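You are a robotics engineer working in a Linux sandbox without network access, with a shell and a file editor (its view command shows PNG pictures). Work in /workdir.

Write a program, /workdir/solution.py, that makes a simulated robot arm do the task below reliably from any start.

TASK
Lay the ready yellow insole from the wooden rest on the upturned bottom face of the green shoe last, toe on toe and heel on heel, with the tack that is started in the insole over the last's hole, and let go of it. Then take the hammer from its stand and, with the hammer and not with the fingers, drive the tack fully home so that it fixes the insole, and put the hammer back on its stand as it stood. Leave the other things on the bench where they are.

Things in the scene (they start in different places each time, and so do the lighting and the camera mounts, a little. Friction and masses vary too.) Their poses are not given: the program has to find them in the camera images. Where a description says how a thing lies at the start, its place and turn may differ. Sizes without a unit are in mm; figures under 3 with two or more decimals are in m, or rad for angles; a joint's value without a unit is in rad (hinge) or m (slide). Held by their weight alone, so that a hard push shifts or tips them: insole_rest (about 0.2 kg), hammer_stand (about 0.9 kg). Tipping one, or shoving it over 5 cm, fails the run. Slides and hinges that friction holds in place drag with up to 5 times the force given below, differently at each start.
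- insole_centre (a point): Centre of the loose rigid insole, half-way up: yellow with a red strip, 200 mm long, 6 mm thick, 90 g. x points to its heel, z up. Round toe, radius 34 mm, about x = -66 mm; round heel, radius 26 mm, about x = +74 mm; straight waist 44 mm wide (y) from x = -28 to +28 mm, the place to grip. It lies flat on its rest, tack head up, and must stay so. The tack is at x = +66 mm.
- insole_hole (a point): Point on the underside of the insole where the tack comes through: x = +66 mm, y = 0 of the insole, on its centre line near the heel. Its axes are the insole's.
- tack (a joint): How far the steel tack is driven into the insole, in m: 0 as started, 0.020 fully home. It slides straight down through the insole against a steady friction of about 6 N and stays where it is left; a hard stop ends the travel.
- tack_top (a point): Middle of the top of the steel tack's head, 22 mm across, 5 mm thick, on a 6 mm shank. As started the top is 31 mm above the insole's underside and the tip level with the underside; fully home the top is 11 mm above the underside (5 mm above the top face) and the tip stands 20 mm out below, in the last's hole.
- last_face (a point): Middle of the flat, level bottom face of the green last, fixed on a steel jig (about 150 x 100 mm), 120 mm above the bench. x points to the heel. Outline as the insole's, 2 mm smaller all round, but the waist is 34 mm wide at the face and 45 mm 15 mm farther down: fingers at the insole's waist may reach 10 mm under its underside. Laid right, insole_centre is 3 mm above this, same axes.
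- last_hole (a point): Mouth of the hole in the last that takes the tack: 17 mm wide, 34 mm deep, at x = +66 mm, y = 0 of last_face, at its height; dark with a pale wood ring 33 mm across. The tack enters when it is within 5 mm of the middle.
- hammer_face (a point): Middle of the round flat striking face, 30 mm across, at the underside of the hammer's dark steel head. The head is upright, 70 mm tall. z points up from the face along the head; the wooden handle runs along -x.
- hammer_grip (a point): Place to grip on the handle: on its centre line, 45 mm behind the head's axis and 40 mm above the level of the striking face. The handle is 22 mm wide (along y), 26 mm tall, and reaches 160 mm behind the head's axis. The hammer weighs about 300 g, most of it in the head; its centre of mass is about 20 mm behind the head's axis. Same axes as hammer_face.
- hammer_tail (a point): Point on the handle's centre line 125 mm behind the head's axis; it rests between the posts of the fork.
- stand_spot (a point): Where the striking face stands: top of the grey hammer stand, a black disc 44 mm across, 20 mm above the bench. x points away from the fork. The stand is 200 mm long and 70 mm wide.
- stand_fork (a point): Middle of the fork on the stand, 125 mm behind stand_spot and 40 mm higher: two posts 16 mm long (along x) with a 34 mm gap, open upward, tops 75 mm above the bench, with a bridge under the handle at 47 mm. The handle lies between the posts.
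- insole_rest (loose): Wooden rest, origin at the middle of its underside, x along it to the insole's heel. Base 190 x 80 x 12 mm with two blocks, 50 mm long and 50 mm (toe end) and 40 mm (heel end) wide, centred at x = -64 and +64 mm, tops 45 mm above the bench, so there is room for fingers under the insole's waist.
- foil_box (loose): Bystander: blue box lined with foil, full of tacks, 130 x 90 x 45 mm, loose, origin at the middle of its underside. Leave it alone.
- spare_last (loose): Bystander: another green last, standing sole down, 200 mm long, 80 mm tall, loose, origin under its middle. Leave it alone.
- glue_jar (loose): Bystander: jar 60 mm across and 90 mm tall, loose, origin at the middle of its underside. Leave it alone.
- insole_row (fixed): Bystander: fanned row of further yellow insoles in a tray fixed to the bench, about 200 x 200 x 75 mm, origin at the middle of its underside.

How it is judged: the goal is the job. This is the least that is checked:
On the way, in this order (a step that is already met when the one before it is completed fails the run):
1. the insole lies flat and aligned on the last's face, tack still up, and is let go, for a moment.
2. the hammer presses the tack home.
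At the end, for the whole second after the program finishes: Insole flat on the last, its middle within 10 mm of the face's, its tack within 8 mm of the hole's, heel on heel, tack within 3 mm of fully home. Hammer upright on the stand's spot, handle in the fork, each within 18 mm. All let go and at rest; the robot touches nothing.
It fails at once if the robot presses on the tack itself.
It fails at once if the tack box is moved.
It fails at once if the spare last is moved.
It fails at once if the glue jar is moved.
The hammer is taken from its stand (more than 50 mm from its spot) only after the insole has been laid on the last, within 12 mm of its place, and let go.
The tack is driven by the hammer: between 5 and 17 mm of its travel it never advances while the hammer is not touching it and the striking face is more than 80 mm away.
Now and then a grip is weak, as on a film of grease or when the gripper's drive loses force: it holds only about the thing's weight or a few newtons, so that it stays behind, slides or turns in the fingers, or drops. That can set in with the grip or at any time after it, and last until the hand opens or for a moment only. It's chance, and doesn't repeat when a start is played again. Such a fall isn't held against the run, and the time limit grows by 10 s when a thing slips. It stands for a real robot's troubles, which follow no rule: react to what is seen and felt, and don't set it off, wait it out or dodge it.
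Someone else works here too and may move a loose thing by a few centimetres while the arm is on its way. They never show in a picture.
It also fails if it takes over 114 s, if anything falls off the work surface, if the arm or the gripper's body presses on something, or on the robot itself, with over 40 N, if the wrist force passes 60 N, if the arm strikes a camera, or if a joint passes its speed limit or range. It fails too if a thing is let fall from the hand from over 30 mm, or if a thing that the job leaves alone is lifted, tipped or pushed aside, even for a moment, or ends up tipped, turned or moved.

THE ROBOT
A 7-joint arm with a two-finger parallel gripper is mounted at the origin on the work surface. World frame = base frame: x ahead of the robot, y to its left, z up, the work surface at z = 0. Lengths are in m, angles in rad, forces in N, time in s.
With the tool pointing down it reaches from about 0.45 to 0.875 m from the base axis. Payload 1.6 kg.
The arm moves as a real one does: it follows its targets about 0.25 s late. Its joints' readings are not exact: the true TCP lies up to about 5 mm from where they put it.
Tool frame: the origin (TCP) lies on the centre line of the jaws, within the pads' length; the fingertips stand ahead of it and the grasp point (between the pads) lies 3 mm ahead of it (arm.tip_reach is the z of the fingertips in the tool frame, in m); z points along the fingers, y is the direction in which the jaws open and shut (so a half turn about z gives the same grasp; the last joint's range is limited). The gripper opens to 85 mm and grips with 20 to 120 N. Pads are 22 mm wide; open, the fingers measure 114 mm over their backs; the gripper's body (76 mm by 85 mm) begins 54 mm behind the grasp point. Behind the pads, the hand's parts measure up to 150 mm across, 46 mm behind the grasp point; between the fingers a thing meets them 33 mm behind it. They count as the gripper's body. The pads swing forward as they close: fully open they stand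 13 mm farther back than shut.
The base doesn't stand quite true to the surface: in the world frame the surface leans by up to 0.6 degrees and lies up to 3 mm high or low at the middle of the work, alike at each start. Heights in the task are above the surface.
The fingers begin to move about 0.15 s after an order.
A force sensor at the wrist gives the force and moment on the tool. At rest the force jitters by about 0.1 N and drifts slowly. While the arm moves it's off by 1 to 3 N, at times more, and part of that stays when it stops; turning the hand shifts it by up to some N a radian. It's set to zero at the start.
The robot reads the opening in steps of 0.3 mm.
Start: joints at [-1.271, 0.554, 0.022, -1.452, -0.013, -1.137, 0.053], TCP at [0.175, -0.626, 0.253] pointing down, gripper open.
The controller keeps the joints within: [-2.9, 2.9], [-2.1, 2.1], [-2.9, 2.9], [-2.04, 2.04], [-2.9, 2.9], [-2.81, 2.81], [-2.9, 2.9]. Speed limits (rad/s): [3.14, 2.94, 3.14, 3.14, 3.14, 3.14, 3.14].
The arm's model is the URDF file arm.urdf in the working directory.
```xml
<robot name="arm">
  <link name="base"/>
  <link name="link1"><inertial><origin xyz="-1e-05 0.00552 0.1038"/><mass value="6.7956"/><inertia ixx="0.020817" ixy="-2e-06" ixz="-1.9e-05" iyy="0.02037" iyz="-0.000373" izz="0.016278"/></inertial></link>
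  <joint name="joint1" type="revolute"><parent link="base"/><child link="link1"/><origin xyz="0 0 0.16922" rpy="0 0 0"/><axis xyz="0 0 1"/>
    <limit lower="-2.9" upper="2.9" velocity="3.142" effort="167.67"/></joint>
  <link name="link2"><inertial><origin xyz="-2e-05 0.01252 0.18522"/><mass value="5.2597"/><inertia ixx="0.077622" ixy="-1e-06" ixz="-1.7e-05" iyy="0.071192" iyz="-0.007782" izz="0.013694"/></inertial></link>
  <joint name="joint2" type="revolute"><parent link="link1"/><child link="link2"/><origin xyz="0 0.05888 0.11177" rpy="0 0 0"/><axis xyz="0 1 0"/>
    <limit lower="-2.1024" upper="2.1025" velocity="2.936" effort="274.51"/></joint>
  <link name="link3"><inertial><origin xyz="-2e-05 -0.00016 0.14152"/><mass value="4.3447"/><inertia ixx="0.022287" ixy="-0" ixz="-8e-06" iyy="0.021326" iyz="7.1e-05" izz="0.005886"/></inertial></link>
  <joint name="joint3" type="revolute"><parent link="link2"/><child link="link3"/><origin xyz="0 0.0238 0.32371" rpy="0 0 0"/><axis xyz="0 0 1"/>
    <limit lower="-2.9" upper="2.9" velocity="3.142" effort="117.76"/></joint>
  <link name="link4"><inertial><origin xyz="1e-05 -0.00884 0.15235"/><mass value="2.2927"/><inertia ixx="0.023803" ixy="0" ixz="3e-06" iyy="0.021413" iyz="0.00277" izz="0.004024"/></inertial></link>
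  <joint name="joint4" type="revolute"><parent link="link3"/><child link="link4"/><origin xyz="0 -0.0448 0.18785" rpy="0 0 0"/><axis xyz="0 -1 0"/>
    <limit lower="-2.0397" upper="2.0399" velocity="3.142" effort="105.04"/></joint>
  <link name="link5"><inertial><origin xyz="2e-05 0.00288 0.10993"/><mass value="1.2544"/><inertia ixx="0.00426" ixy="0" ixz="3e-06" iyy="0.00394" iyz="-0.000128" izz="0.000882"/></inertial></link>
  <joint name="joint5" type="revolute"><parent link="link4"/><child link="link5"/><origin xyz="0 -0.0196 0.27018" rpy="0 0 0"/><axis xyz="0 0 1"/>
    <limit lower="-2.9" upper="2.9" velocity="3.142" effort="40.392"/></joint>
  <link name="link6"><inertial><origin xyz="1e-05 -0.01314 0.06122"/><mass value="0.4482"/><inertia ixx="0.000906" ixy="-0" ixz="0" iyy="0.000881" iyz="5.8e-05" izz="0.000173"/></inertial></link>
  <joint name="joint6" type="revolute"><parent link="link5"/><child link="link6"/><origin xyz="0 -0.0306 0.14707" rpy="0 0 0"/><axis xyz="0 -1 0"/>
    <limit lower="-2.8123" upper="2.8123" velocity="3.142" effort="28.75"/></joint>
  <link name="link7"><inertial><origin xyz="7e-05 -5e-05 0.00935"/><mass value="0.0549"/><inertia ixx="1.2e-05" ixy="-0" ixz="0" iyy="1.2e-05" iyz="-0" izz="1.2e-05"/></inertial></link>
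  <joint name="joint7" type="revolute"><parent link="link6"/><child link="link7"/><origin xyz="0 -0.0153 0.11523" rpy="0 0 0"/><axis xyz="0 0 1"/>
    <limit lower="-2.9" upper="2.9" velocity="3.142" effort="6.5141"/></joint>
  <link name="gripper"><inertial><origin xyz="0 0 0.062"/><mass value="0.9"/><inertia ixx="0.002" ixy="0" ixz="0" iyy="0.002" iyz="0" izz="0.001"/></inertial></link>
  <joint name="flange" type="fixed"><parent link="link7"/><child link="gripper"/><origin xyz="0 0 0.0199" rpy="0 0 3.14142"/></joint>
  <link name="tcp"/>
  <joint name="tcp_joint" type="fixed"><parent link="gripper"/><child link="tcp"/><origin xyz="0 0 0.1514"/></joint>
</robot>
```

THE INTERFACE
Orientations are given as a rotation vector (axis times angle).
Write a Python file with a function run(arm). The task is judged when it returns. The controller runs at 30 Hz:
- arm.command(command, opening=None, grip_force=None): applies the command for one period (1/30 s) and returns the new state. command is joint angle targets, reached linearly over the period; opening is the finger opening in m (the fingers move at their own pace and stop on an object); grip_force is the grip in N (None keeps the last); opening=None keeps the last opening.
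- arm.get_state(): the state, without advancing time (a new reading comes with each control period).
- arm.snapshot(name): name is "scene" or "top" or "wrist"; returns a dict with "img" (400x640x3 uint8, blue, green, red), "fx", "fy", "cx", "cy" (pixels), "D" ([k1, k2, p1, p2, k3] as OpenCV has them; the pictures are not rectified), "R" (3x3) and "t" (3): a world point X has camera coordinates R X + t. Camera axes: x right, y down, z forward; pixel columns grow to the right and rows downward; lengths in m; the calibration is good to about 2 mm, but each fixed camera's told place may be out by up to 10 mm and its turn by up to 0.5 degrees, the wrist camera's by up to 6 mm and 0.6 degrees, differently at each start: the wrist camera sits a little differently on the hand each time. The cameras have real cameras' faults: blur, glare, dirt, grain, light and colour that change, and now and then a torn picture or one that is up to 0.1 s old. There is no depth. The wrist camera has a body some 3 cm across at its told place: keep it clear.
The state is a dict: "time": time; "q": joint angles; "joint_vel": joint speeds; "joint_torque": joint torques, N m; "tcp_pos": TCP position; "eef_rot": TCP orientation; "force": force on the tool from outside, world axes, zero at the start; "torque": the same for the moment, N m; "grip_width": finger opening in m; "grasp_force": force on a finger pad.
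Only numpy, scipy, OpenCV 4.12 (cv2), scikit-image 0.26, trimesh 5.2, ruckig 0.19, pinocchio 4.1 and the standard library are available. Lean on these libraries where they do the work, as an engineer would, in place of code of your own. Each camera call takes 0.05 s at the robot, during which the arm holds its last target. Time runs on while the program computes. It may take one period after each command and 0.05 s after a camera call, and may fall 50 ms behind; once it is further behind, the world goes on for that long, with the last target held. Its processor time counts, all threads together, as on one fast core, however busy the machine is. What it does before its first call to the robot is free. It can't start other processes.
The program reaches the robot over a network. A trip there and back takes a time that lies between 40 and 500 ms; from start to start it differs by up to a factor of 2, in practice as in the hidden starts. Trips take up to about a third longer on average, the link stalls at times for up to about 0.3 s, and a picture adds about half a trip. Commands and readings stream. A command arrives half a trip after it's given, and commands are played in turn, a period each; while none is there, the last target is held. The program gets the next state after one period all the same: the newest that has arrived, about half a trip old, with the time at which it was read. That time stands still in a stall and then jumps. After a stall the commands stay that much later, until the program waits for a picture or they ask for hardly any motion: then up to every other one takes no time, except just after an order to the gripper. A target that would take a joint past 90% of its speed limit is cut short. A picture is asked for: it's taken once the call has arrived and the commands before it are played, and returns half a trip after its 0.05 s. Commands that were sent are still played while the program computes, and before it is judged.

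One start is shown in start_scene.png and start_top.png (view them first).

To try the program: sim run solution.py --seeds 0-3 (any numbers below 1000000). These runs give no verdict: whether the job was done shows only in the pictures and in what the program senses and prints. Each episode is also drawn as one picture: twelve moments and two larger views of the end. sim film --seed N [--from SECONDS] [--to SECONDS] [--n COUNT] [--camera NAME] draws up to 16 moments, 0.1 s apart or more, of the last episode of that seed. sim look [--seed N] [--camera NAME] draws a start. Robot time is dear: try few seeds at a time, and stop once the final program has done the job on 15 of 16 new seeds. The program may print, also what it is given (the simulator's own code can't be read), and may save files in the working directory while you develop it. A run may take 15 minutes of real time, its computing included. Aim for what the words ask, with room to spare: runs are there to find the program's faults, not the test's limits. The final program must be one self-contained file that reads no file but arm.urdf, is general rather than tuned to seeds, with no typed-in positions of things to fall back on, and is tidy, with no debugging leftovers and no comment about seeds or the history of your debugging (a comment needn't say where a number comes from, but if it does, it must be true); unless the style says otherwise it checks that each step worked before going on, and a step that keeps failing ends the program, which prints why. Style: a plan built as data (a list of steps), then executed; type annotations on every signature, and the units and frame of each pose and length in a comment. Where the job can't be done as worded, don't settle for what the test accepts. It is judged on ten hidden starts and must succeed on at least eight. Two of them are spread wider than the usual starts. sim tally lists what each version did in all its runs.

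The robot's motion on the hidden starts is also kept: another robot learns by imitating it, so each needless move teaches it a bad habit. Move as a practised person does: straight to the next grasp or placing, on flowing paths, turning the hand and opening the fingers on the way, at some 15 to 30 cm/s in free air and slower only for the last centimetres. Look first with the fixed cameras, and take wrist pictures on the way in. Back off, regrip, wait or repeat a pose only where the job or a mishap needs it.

View /workdir/start_scene.png

View /workdir/start_top.png

```bash
cd /workdir; ls -la; sim --help; sim run --help; sim look --help; sim film --help; nproc; python -V
```

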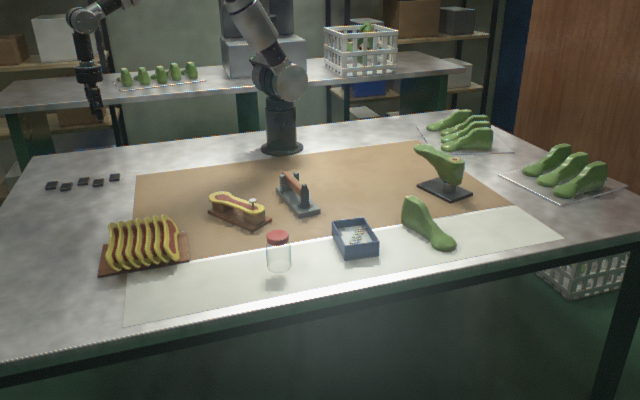

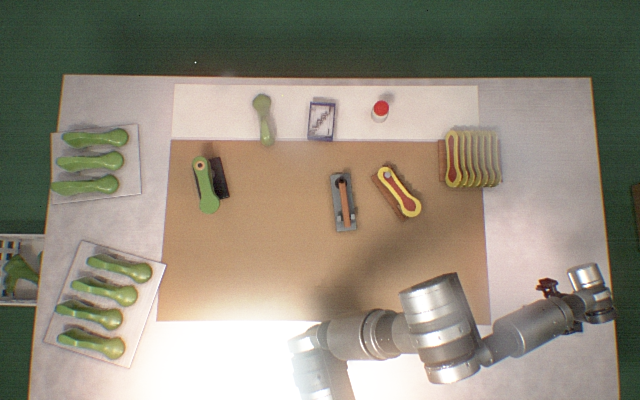

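```text
total 728
drwxr-xr-x  3 agent agent   4096 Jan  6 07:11 .
drwxr-xr-x 23 root  root    4096 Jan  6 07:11 ..
-rw-r--r--  1 agent agent   3477 Jan  1  1970 arm.urdf
drwxr-xr-x  2 agent agent   4096 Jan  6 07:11 pics
-rw-r--r--  1 agent agent 348831 Jan  1  1970 start_scene.png
-rw-r--r--  1 agent agent 376211 Jan  1  1970 start_top.png
usage: sim [-h] {run,look,film,tally} ...

positional arguments:
  {run,look,film,tally}

options:
  -h, --help            show this help message and exit
usage: sim run [-h] [--seeds SEEDS] [--film] program

positional arguments:
  program

options:
  -h, --help     show this help message and exit
  --seeds SEEDS
  --film
usage: sim look [-h] [--seed SEED] [--camera CAMERA]

options:
  -h, --help       show this help message and exit
  --seed SEED
  --camera CAMERA
usage: sim film [-h] [--seed SEED] [--from START] [--to STOP] [--n N]
                [--camera CAMERA]

options:
  -h, --help       show this help message and exit
  --seed SEED
  --from START
  --to STOP
  --n N
  --camera CAMERA
4
Python 3.13.15
```

```bash
cd /workdir; for s in 1 2 3; do sim look --seed $s --camera top; done; sim look --seed 1 --camera wrist; sim look --seed 1;  ls pics; sim tally
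```

```text
picture: /workdir/pics/look_1.png
picture: /workdir/pics/look_2.png
picture: /workdir/pics/look_3.png
picture: /workdir/pics/look_4.png
picture: /workdir/pics/look_5.png
look_1.png
look_2.png
look_3.png
look_4.png
look_5.png
no runs yet
```

```bash
cd /workdir; python -c "
import cv2,numpy as np
I=[cv2.imread(f'pics/look_{i}.png') for i in range(1,6)]
print([i.shape for i in I])
I=[cv2.resize(i,(640,400)) for i in I]; I.append(I[0]*0)
cv2.imwrite('m.png',np.vstack([np.hstack(I[0:2]),np.hstack(I[2:4]),np.hstack(I[4:6])]))"
```

View /workdir/m.png

```text
[(400, 640, 3), (400, 640, 3), (400, 640, 3), (400, 640, 3), (400, 640, 3)]
```

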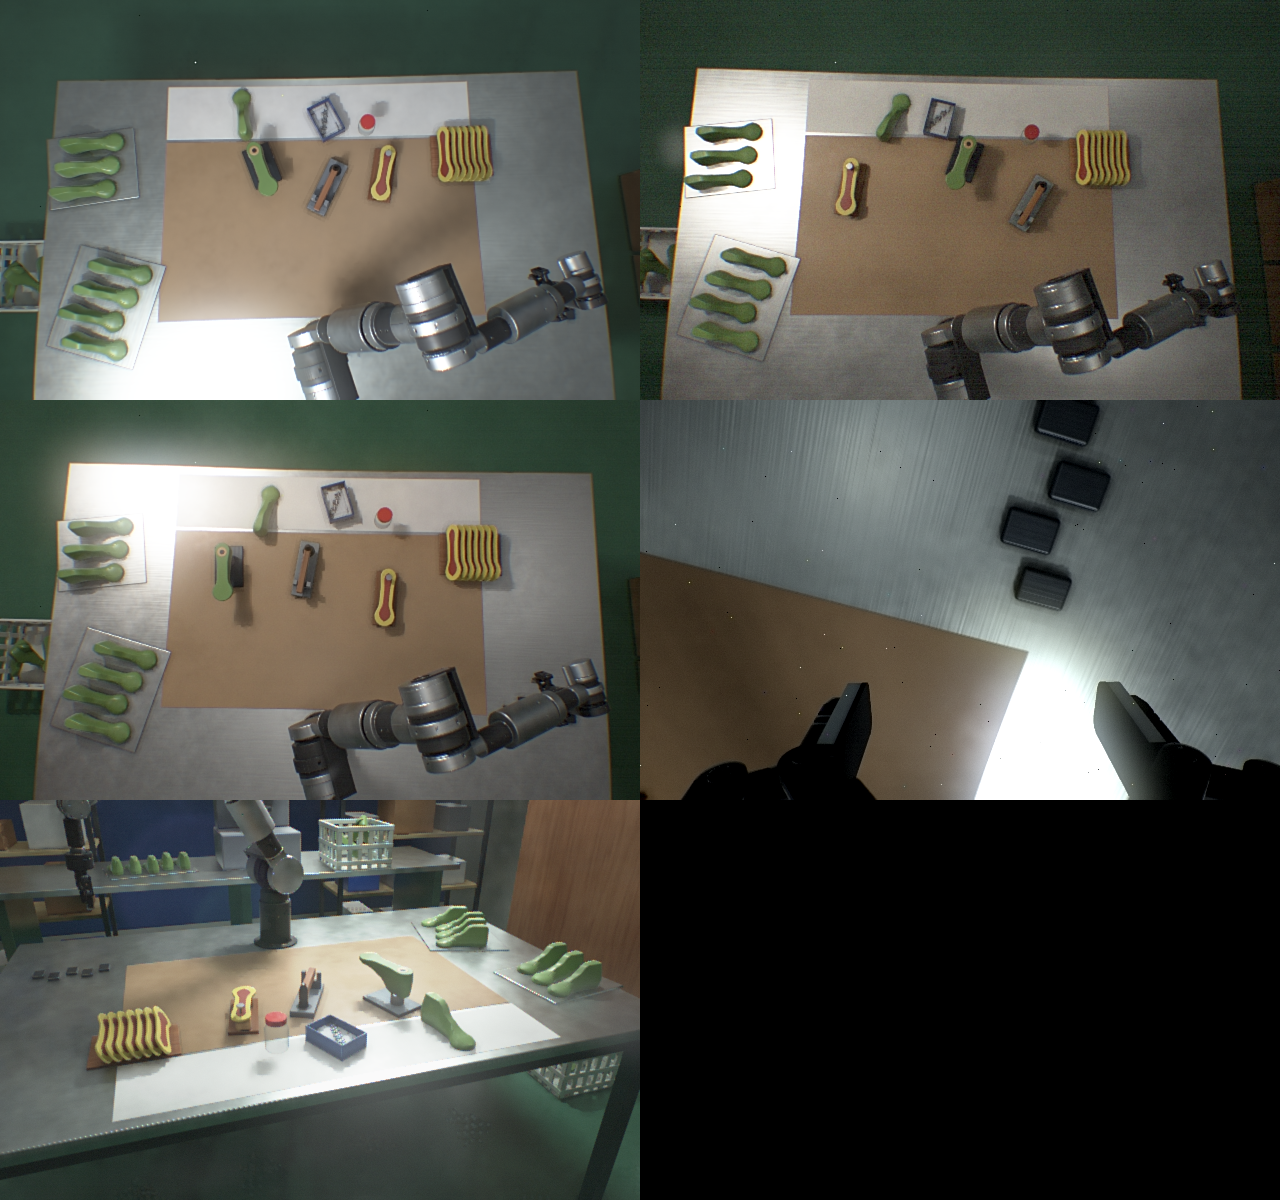

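```bash
cd /workdir; mkdir -p data; cat > probe.py <<'E'
import numpy as np, pickle, time, glob
def run(arm):
    d={}
    s=arm.get_state(); d['s']=s; d['tip']=arm.tip_reach
    for n in ['top','scene','wrist']:
        d[n]=arm.snapshot(n)
    d['t']=arm.get_state()['time']
    k=int(time.time()*1000)
    pickle.dump(d,open(f'data/p_{k}.pkl','wb'))
    print(k,d['t'],arm.tip_reach,[a for a in dir(arm) if a[0]!='_'])
E
sim run probe.py --seeds 0-11; ls data; python -c "
import pickle,glob,numpy as np
np.set_printoptions(precision=4,suppress=True)
from scipy.spatial.transform import Rotation as R
for f in sorted(glob.glob('data/p_*'))[:3]:
  d=pickle.load(open(f,'rb'));print(d['s'])
  for n in ['top','scene','wrist']:
    c=d[n];print(n,{k:v for k,v in c.items() if k!='img'},-c['R'].T@c['t'])
  Rt=R.from_rotvec(d['s']['eef_rot']).as_matrix();c=d['wrist'];print(Rt,Rt.T@c['R'].T,Rt.T@(-c['R'].T@c['t']-d['s']['tcp_pos']))
"
```

```text
seed 0: ran (2.44 s)
  peaks (forces smoothed over 0.04 s; joint_speed as a share of its limit): {'wrist_N': 0.02, 'joint_speed': 0.0}
  printed:
    1799219539158 1.0333 0.022 ['IKError', 'command', 'get_state', 'snapshot', 'tip_reach']
seed 1: ran (2.21 s)
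  peaks (forces smoothed over 0.04 s; joint_speed as a share of its limit): {'wrist_N': 0.02, 'joint_speed': 0.0}
  printed:
    1799219538221 0.8167 0.022 ['IKError', 'command', 'get_state', 'snapshot', 'tip_reach']
seed 2: ran (2.57 s)
  peaks (forces smoothed over 0.04 s; joint_speed as a share of its limit): {'wrist_N': 0.02, 'joint_speed': 0.0}
  printed:
    1799219538499 1.15 0.022 ['IKError', 'command', 'get_state', 'snapshot', 'tip_reach']
seed 3: ran (2.21 s)
  peaks (forces smoothed over 0.04 s; joint_speed as a share of its limit): {'wrist_N': 0.02, 'joint_speed': 0.0}
  printed:
    1799219538324 0.8167 0.022 ['IKError', 'command', 'get_state', 'snapshot', 'tip_reach']
seed 4: ran (2.39 s)
  peaks (forces smoothed over 0.04 s; joint_speed as a share of its limit): {'wrist_N': 0.02, 'joint_speed': 0.0}
  printed:
    1799219542508 0.9917 0.022 ['IKError', 'command', 'get_state', 'snapshot', 'tip_reach']
seed 5: ran (2.06 s)
  peaks (forces smoothed over 0.04 s; joint_speed as a share of its limit): {'wrist_N': 0.02, 'joint_speed': 0.0}
  printed:
    1799219542439 0.6917 0.022 ['IKError', 'command', 'get_state', 'snapshot', 'tip_reach']
seed 6: ran (2.38 s)
  peaks (forces smoothed over 0.04 s; joint_speed as a share of its limit): {'wrist_N': 0.02, 'joint_speed': 0.0}
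  printed:
    1799219542965 0.95 0.022 ['IKError', 'command', 'get_state', 'snapshot', 'tip_reach']
seed 7: ran (2.2 s)
  peaks (forces smoothed over 0.04 s; joint_speed as a share of its limit): {'wrist_N': 0.02, 'joint_speed': 0.0}
  printed:
    1799219543567 0.825 0.022 ['IKError', 'command', 'get_state', 'snapshot', 'tip_reach']
seed 8: ran (2.31 s)
  peaks (forces smoothed over 0.04 s; joint_speed as a share of its limit): {'wrist_N': 0.02, 'joint_speed': 0.0}
  printed:
    1799219546522 0.9083 0.022 ['IKError', 'command', 'get_state', 'snapshot', 'tip_reach']
seed 9: ran (2.24 s)
  peaks (forces smoothed over 0.04 s; joint_speed as a share of its limit): {'wrist_N': 0.02, 'joint_speed': 0.0}
  printed:
    1799219546437 0.8667 0.022 ['IKError', 'command', 'get_state', 'snapshot', 'tip_reach']
seed 10: ran (2.04 s)
  peaks (forces smoothed over 0.04 s; joint_speed as a share of its limit): {'wrist_N': 0.02, 'joint_speed': 0.0}
  printed:
    1799219546905 0.6833 0.022 ['IKError', 'command', 'get_state', 'snapshot', 'tip_reach']
seed 11: ran (2.23 s)
  peaks (forces smoothed over 0.04 s; joint_speed as a share of its limit): {'wrist_N': 0.02, 'joint_speed': 0.0}
  printed:
    1799219547494 0.8333 0.022 ['IKError', 'command', 'get_state', 'snapshot', 'tip_reach']
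12 run
p_1799219538221.pkl
p_1799219538324.pkl
p_1799219538499.pkl
p_1799219539158.pkl
p_1799219542439.pkl
p_1799219542508.pkl
p_1799219542965.pkl
p_1799219543567.pkl
p_1799219546437.pkl
p_1799219546522.pkl
p_1799219546905.pkl
p_1799219547494.pkl
{'time': 0.0, 'q': array([-1.2708,  0.5544,  0.0225, -1.4515, -0.0129, -1.1366,  0.0528]), 'joint_vel': array([-0.0008, -0.0001,  0.0011,  0.0009,  0.0007,  0.0011,  0.0004]), 'joint_torque': array([ -0.0294, -40.9515,  -1.6106,  14.3439,  -0.5006,   0.0136,
         0.032 ]), 'tcp_pos': array([ 0.1746, -0.6261,  0.2528]), 'eef_rot': array([-2.5016,  1.8995,  0.0009]), 'force': array([0., 0., 0.]), 'torque': array([ 0.0023, -0.0052,  0.0015]), 'grasp_force': 0.0, 'grip_width': 0.085488}
top {'fx': 474.3, 'fy': 474.3, 'cx': 326.2, 'cy': 172.1, 'D': array([ 0.16, -0.22,  0.  ,  0.  ,  0.  ]), 'R': array([[-0.0198, -0.9997, -0.0166],
       [-0.9835,  0.0224, -0.1797],
       [ 0.18  ,  0.0128, -0.9836]]), 't': array([0.0043, 0.5698, 1.6076])} [ 0.2711 -0.0291  1.6837]
scene {'fx': 489.59, 'fy': 489.59, 'cx': 316.41, 'cy': 177.19, 'D': array([0., 0., 0., 0., 0.]), 'R': array([[ 0.3008,  0.9535,  0.0173],
       [ 0.3945, -0.1079, -0.9125],
       [-0.8683,  0.2813, -0.4086]]), 't': array([-0.1614, -0.1474,  1.9281])} [ 1.7808 -0.4044  0.6562]
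wrist {'fx': 392.2, 'fy': 391.69, 'cx': 318.51, 'cy': 200.44, 'D': array([-0.0556,  0.0638, -0.0003,  0.0003, -0.022 ]), 'R': array([[-0.9633, -0.2684, -0.0003],
       [-0.2548,  0.9139,  0.3161],
       [-0.0846,  0.3046, -0.9487]]), 't': array([0.0132, 0.5748, 0.5856])} [ 0.2086 -0.7001  0.3739]
[[ 0.2686 -0.9633 -0.0001]
 [-0.9633 -0.2686  0.0007]
 [-0.0008 -0.0001 -1.    ]] [[-0.0002 -0.949  -0.3154]
 [ 1.     -0.0001 -0.0002]
 [ 0.0002 -0.3154  0.949 ]] [ 0.0803 -0.013  -0.1211]
{'time': 0.0, 'q': array([-1.2708,  0.5544,  0.0225, -1.4515, -0.0129, -1.1366,  0.0528]), 'joint_vel': array([ 0.0001,  0.0004, -0.0001, -0.0004,  0.0002, -0.0002, -0.    ]), 'joint_torque': array([  0.001 , -40.9689,  -1.6449,  14.2693,  -0.5233,   0.0229,
         0.0393]), 'tcp_pos': array([ 0.1746, -0.6261,  0.2528]), 'eef_rot': array([-2.5016,  1.8995,  0.0009]), 'force': array([0., 0., 0.]), 'torque': array([-0.0015, -0.0021, -0.0032]), 'grasp_force': 0.0, 'grip_width': 0.085488}
top {'fx': 474.3, 'fy': 474.3, 'cx': 326.2, 'cy': 172.1, 'D': array([ 0.16, -0.22,  0.  ,  0.  ,  0.  ]), 'R': array([[ 0.0233, -0.9997, -0.0089],
       [-0.9876, -0.0216, -0.1556],
       [ 0.1553,  0.0124, -0.9878]]), 't': array([-0.0225,  0.5578,  1.6267])} [ 0.2987 -0.0307  1.6934]
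scene {'fx': 489.59, 'fy': 489.59, 'cx': 316.41, 'cy': 177.19, 'D': array([0., 0., 0., 0., 0.]), 'R': array([[ 0.2808,  0.9598, -0.0006],
       [ 0.4111, -0.1209, -0.9035],
       [-0.8673,  0.2535, -0.4285]]), 't': array([-0.1298, -0.1689,  1.9475])} [ 1.7949 -0.3895  0.6818]
wrist {'fx': 392.2, 'fy': 391.69, 'cx': 318.51, 'cy': 200.44, 'D': array([-0.0556,  0.0638, -0.0003,  0.0003, -0.022 ]), 'R': array([[-0.9633, -0.2684, -0.0003],
       [-0.2548,  0.9139,  0.3161],
       [-0.0846,  0.3046, -0.9487]]), 't': array([0.0132, 0.5748, 0.5856])} [ 0.2086 -0.7001  0.3739]
[[ 0.2686 -0.9633 -0.0001]
 [-0.9633 -0.2686  0.0007]
 [-0.0007 -0.0001 -1.    ]] [[-0.0001 -0.949  -0.3154]
 [ 1.     -0.0001 -0.0002]
 [ 0.0002 -0.3154  0.949 ]] [ 0.0803 -0.013  -0.1211]
{'time': 0.0, 'q': array([-1.2708,  0.5544,  0.0225, -1.4515, -0.0129, -1.1366,  0.0528]), 'joint_vel': array([ 0.0005,  0.0003,  0.0007, -0.0006,  0.0006,  0.0006,  0.0001]), 'joint_torque': array([ -0.0348, -40.9839,  -1.6634,  14.3015,  -0.5223,   0.0025,
        -0.0056]), 'tcp_pos': array([ 0.1746, -0.6261,  0.2528]), 'eef_rot': array([-2.5017,  1.8995,  0.0009]), 'force': array([0., 0., 0.]), 'torque': array([ 0.0006,  0.003 , -0.0016]), 'grasp_force': 0.0, 'grip_width': 0.085488}
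top {'fx': 474.3, 'fy': 474.3, 'cx': 326.2, 'cy': 172.1, 'D': array([ 0.16, -0.22,  0.  ,  0.  ,  0.  ]), 'R': array([[ 0.0138, -0.9998,  0.0112],
       [-0.9836, -0.0156, -0.1794],
       [ 0.1796, -0.0085, -0.9837]]), 't': array([-0.037 ,  0.5851,  1.6144])} [ 0.2861 -0.0141  1.6935]
scene {'fx': 489.59, 'fy': 489.59, 'cx': 316.41, 'cy': 177.19, 'D': array([0., 0., 0., 0., 0.]), 'R': array([[ 0.2782,  0.9605, -0.0117],
       [ 0.4049, -0.1283, -0.9053],
       [-0.871 ,  0.2471, -0.4246]]), 't': array([-0.131 , -0.1586,  1.9445])} [ 1.7944 -0.375   0.6804]
wrist {'fx': 392.2, 'fy': 391.69, 'cx': 318.51, 'cy': 200.44, 'D': array([-0.0556,  0.0638, -0.0003,  0.0003, -0.022 ]), 'R': array([[-0.9633, -0.2684, -0.0003],
       [-0.2548,  0.9139,  0.3161],
       [-0.0846,  0.3046, -0.9487]]), 't': array([0.0131, 0.5748, 0.5856])} [ 0.2086 -0.7001  0.3739]
[[ 0.2686 -0.9633 -0.0001]
 [-0.9633 -0.2686  0.0007]
 [-0.0007 -0.0001 -1.    ]] [[-0.0002 -0.949  -0.3154]
 [ 1.     -0.0001 -0.0003]
 [ 0.0002 -0.3154  0.949 ]] [ 0.0803 -0.0129 -0.1211]
```

```bash
cd /workdir; cat > v1.py <<'E'
import pickle,glob,numpy as np,cv2
def proj(c,P):
    X=P@c['R'].T+c['t'];x=X[...,0]/X[...,2];y=X[...,1]/X[...,2];r=x*x+y*y;k=c['D'];f=1+k[0]*r+k[1]*r*r+k[4]*r**3
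    return np.stack([c['fx']*x*f+c['cx'],c['fy']*y*f+c['cy']],-1).astype('f4')
T=[];W=[];S=[]
for f in sorted(glob.glob('data/p_*')):
    d=pickle.load(open(f,'rb'))
    X,Y=np.meshgrid(np.arange(1.05,.35,-.002),np.arange(.65,-.65,-.002),indexing='ij')
    T.append(cv2.remap(d['top']['img'],proj(d['top'],np.stack([X,Y,X*0+.06],-1)),None,cv2.INTER_CUBIC));W.append(d['wrist']['img'])
g=lambda I:np.vstack([np.hstack(I[i:i+3]) for i in range(0,12,3)])
cv2.imwrite('m.png',g(T));cv2.imwrite('m2.png',g([(255*(w/255.)**.6).astype('u1') for w in W]))
E
python v1.py
```

View /workdir/m.png

View /workdir/m2.png

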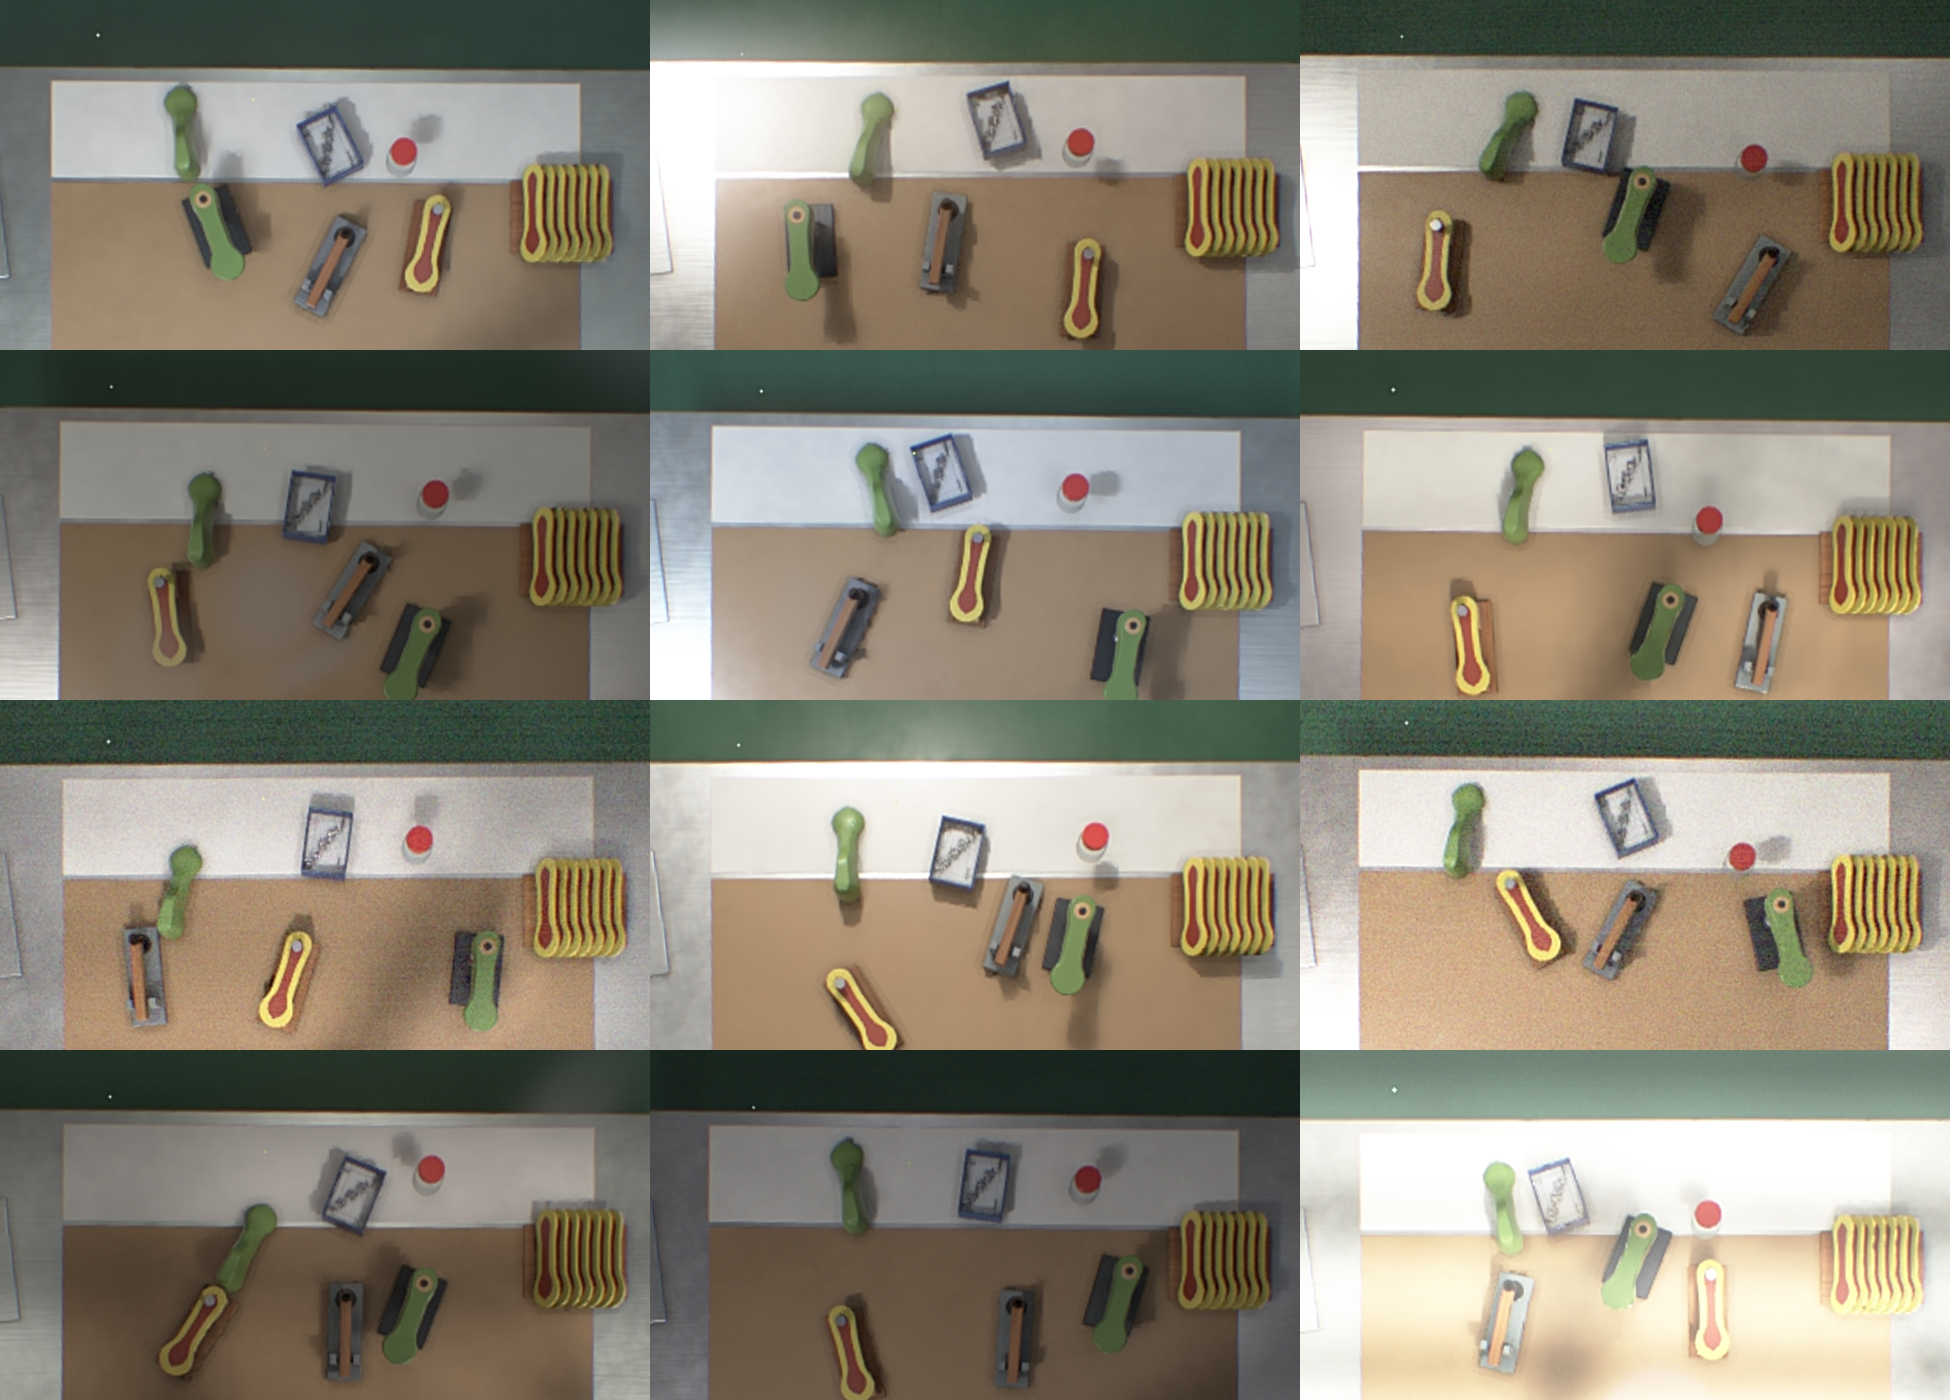

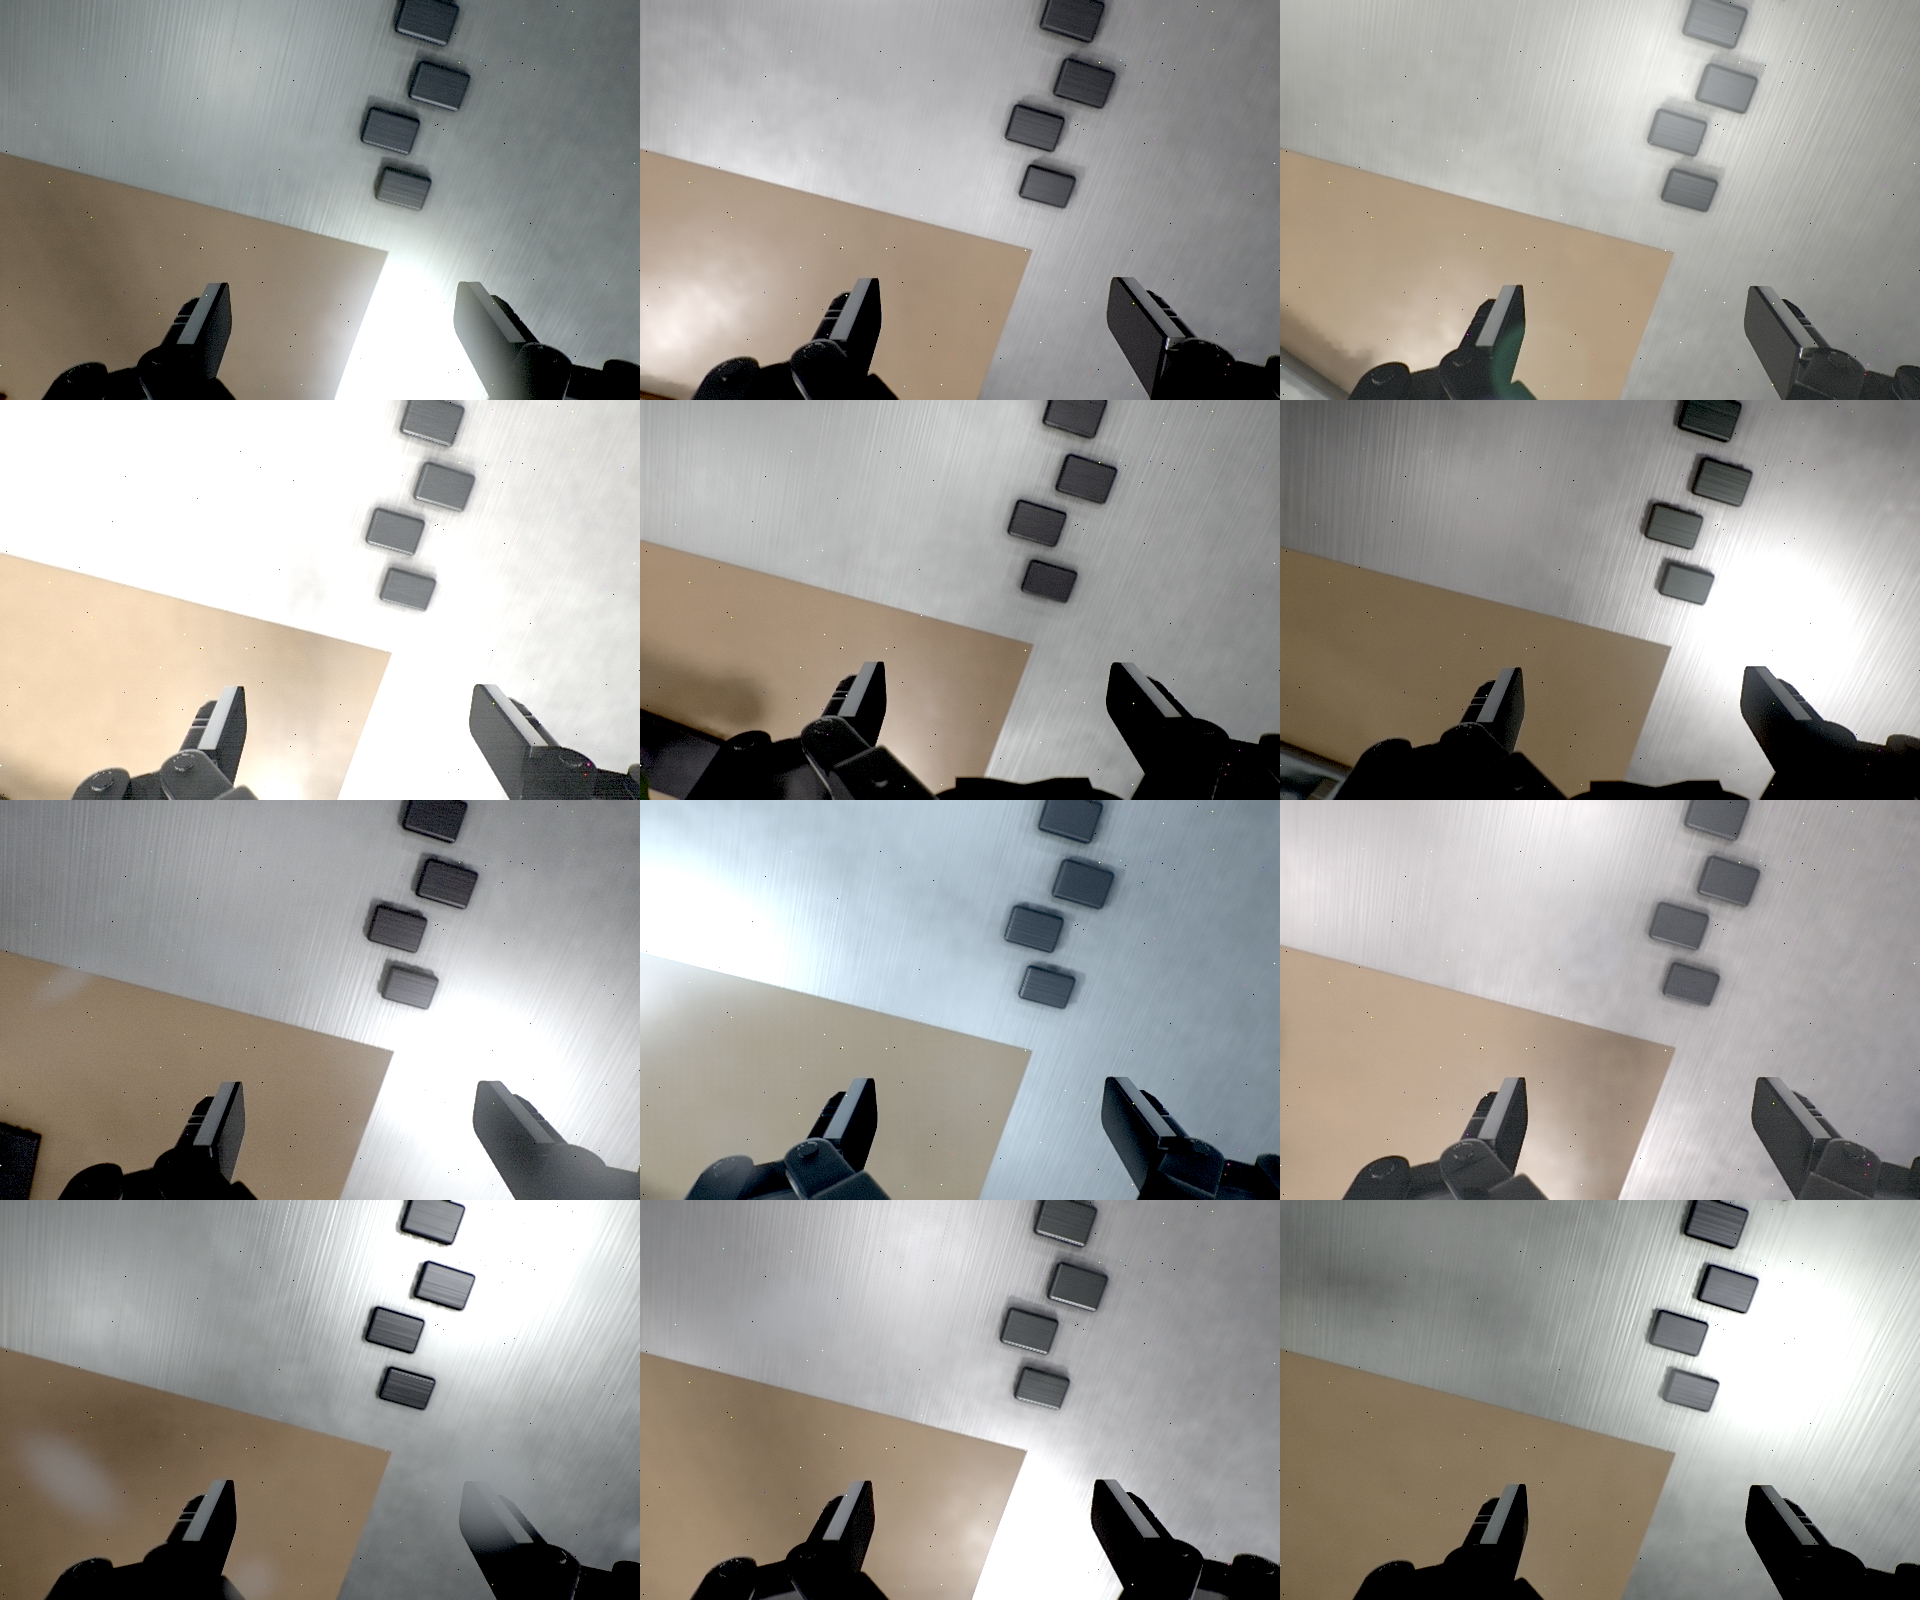

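```bash
cd /workdir; cat > kin.py <<'E'
import numpy as np, pinocchio as pin
from scipy.spatial.transform import Rotation
M=pin.buildModelFromUrdf('arm.urdf');D=M.createData();F=M.getFrameId('tcp')
def fk(q):
    pin.framesForwardKinematics(M,D,q);return D.oMf[F].homogeneous.copy()
def Rdown(yaw):
    c,s=np.cos(yaw),np.sin(yaw);return np.array([[c,s,0],[s,-c,0],[0,0,-1.]])
def ik(p,R,q,it=6,q3=0):
    q=q.copy();q[2]=q3;idx=[0,1,3,4,5,6]
    for _ in range(it):
        T=fk(q);e=np.r_[p-T[:3,3],pin.log3(R@T[:3,:3].T)]
        J=pin.computeFrameJacobian(M,D,q,F,pin.LOCAL_WORLD_ALIGNED)[:,idx]
        q[idx]+=np.clip(np.linalg.solve(J,e),-.3,.3)
    return q
if __name__=='__main__':
    np.set_printoptions(precision=3,suppress=True)
    q0=np.array([0,0.554,0,-1.452,0,-1.137,0])
    for z in [.02,.06,.13,.22]:
      for r in [.45,.48,.52,.85]:
        print(z,r,[round(ik(np.array([r,0,z]),Rdown(0),q0,40,q3)[3],3) for q3 in (-.9,-.6,-.3,0,.3,.6,.9)],ik(np.array([r,0,z]),Rdown(0),q0,40))
E
python kin.py
cat > survey.py <<'E'
import numpy as np,pickle,sys
E
sed '/__main__/,$d' kin.py >> survey.py; cat >> survey.py <<'E'
def run(arm):
    s=arm.get_state();S={'q':s['q'],'p':np.r_[s['tcp_pos'],-1.299]};log=[];pics=[]
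    def cmd(**k):
        st=arm.command(S['q'],**k);log.append((S['p'].copy(),S['q'].copy(),st))
    def go(p,v=.25):
        p=np.array(p);a=S['p'].copy();n=int(30*max(.6,np.linalg.norm((p-a)[:3])/v*1.3))
        for i in range(1,n+1):
            u=i/n;S['p']=a+(p-a)*u**3*(10-15*u+6*u*u);S['q']=ik(S['p'][:3],Rdown(S['p'][3]),S['q'],3);cmd()
    def pic(name,w=10):
        for _ in range(w):cmd()
        c=arm.snapshot('wrist');pics.append((name,c,arm.get_state(),len(log)))
    def at(o,x,y,z):
        c,s=np.cos(o[2]),np.sin(o[2]);return [o[0]+c*x-s*y,o[1]+s*x+c*y,z,o[2]]
    I=(.564,-.206,-.238);L=(.576,.21,.372);H=(.578,-.04,-.446)
    pic('start',0)
    go(at(I,0,0,.18));pic('i0',0);pic('i1');go(at(I,0,0,.115));pic('i2')
    go(at(H,-.045,0,.19));pic('h1');go(at(H,-.045,0,.135));pic('h2');go(at(H,-.045,.07,.17));pic('h3')
    go(at(L,0,-.11,.2));pic('l1');go(at(L,0,0,.2));pic('l2');go(at(L,0,.1,.18));pic('l3')
    pickle.dump((log,pics),open('data/survey.pkl','wb'))
E
sim run survey.py --seeds 1
python -c "
import pickle,cv2,numpy as np
log,p=pickle.load(open('data/survey.pkl','rb'));I=[x[1]['img'] for x in p[1:]]
cv2.imwrite('m.png',np.vstack([np.hstack(I[i:i+3]) for i in (0,3,6)]))"
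```

View /workdir/m.png

```text
0.02 0.45 [np.float64(-1.932), np.float64(-1.981), np.float64(-2.054), np.float64(-2.149), np.float64(-2.249), np.float64(-2.326), np.float64(-2.38)] [ 0.061  0.625  0.    -2.149  0.    -0.368  0.062]
0.02 0.48 [np.float64(-1.858), np.float64(-1.908), np.float64(-1.981), np.float64(-2.073), np.float64(-2.168), np.float64(-2.246), np.float64(-2.302)] [ 0.058  0.651  0.    -2.073 -0.    -0.418  0.058]
0.02 0.52 [np.float64(-1.756), np.float64(-1.807), np.float64(-1.88), np.float64(-1.969), np.float64(-2.061), np.float64(-2.138), np.float64(-2.196)] [ 0.053  0.689  0.    -1.969  0.    -0.484  0.053]
0.02 0.85 [np.float64(-0.651), np.float64(-0.696), np.float64(-0.758), np.float64(-0.835), np.float64(-0.919), np.float64(-1.002), np.float64(-1.074)] [ 0.032  1.168  0.    -0.835 -0.    -1.138  0.033]
0.06 0.45 [np.float64(-1.93), np.float64(-1.982), np.float64(-2.055), np.float64(-2.139), np.float64(-2.223), np.float64(-2.297), np.float64(-2.356)] [ 0.061  0.54   0.    -2.139  0.    -0.463  0.062]
0.06 0.48 [np.float64(-1.855), np.float64(-1.908), np.float64(-1.98), np.float64(-2.063), np.float64(-2.147), np.float64(-2.22), np.float64(-2.28)] [ 0.058  0.571  0.    -2.063 -0.    -0.507  0.058]
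0.06 0.52 [np.float64(-1.754), np.float64(-1.806), np.float64(-1.878), np.float64(-1.96), np.float64(-2.042), np.float64(-2.116), np.float64(-2.176)] [ 0.053  0.616  0.    -1.96   0.    -0.566  0.053]
0.06 0.85 [np.float64(-0.642), np.float64(-0.686), np.float64(-0.748), np.float64(-0.823), np.float64(-0.906), np.float64(-0.988), np.float64(-1.06)] [ 0.032  1.127  0.    -0.823  0.    -1.192  0.033]
0.13 0.45 [np.float64(-1.908), np.float64(-1.963), np.float64(-2.03), np.float64(-2.1), np.float64(-2.169), np.float64(-2.232), np.float64(-2.288)] [ 0.061  0.403  0.    -2.1    0.    -0.638  0.062]
0.13 0.48 [np.float64(-1.833), np.float64(-1.888), np.float64(-1.955), np.float64(-2.026), np.float64(-2.096), np.float64(-2.161), np.float64(-2.217)] [ 0.058  0.443  0.    -2.026 -0.    -0.672  0.058]
0.13 0.52 [np.float64(-1.731), np.float64(-1.786), np.float64(-1.852), np.float64(-1.924), np.float64(-1.996), np.float64(-2.062), np.float64(-2.12)] [ 0.053  0.498  0.    -1.924  0.    -0.719  0.053]
0.13 0.85 [np.float64(-0.6), np.float64(-0.644), np.float64(-0.704), np.float64(-0.777), np.float64(-0.858), np.float64(-0.939), np.float64(-1.011)] [ 0.032  1.066  0.    -0.777 -0.    -1.299  0.033]
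0.22 0.45 [np.float64(-1.845), np.float64(-1.897), np.float64(-1.955), np.float64(-2.014), np.float64(-2.073), np.float64(-2.127), np.float64(-2.174)] [ 0.061  0.258  0.    -2.014 -0.    -0.87   0.062]
0.22 0.48 [np.float64(-1.771), np.float64(-1.823), np.float64(-1.882), np.float64(-1.943), np.float64(-2.003), np.float64(-2.059), np.float64(-2.109)] [ 0.058  0.307  0.    -1.943 -0.    -0.892  0.058]
0.22 0.52 [np.float64(-1.669), np.float64(-1.721), np.float64(-1.781), np.float64(-1.844), np.float64(-1.907), np.float64(-1.966), np.float64(-2.018)] [ 0.053  0.372  0.    -1.844  0.    -0.925  0.053]
0.22 0.85 [np.float64(-0.493), np.float64(-0.533), np.float64(-0.59), np.float64(-0.662), np.float64(-0.742), np.float64(-0.822), np.float64(-0.896)] [ 0.032  1.015  0.    -0.662  0.    -1.465  0.033]
seed 1: ran (14.82 s)
  peaks (forces smoothed over 0.04 s; joint_speed as a share of its limit): {'wrist_N': 1.04, 'joint_speed': 0.49}
seed 1 drawn, picture: /workdir/pics/film_13_1.png
1 run
```

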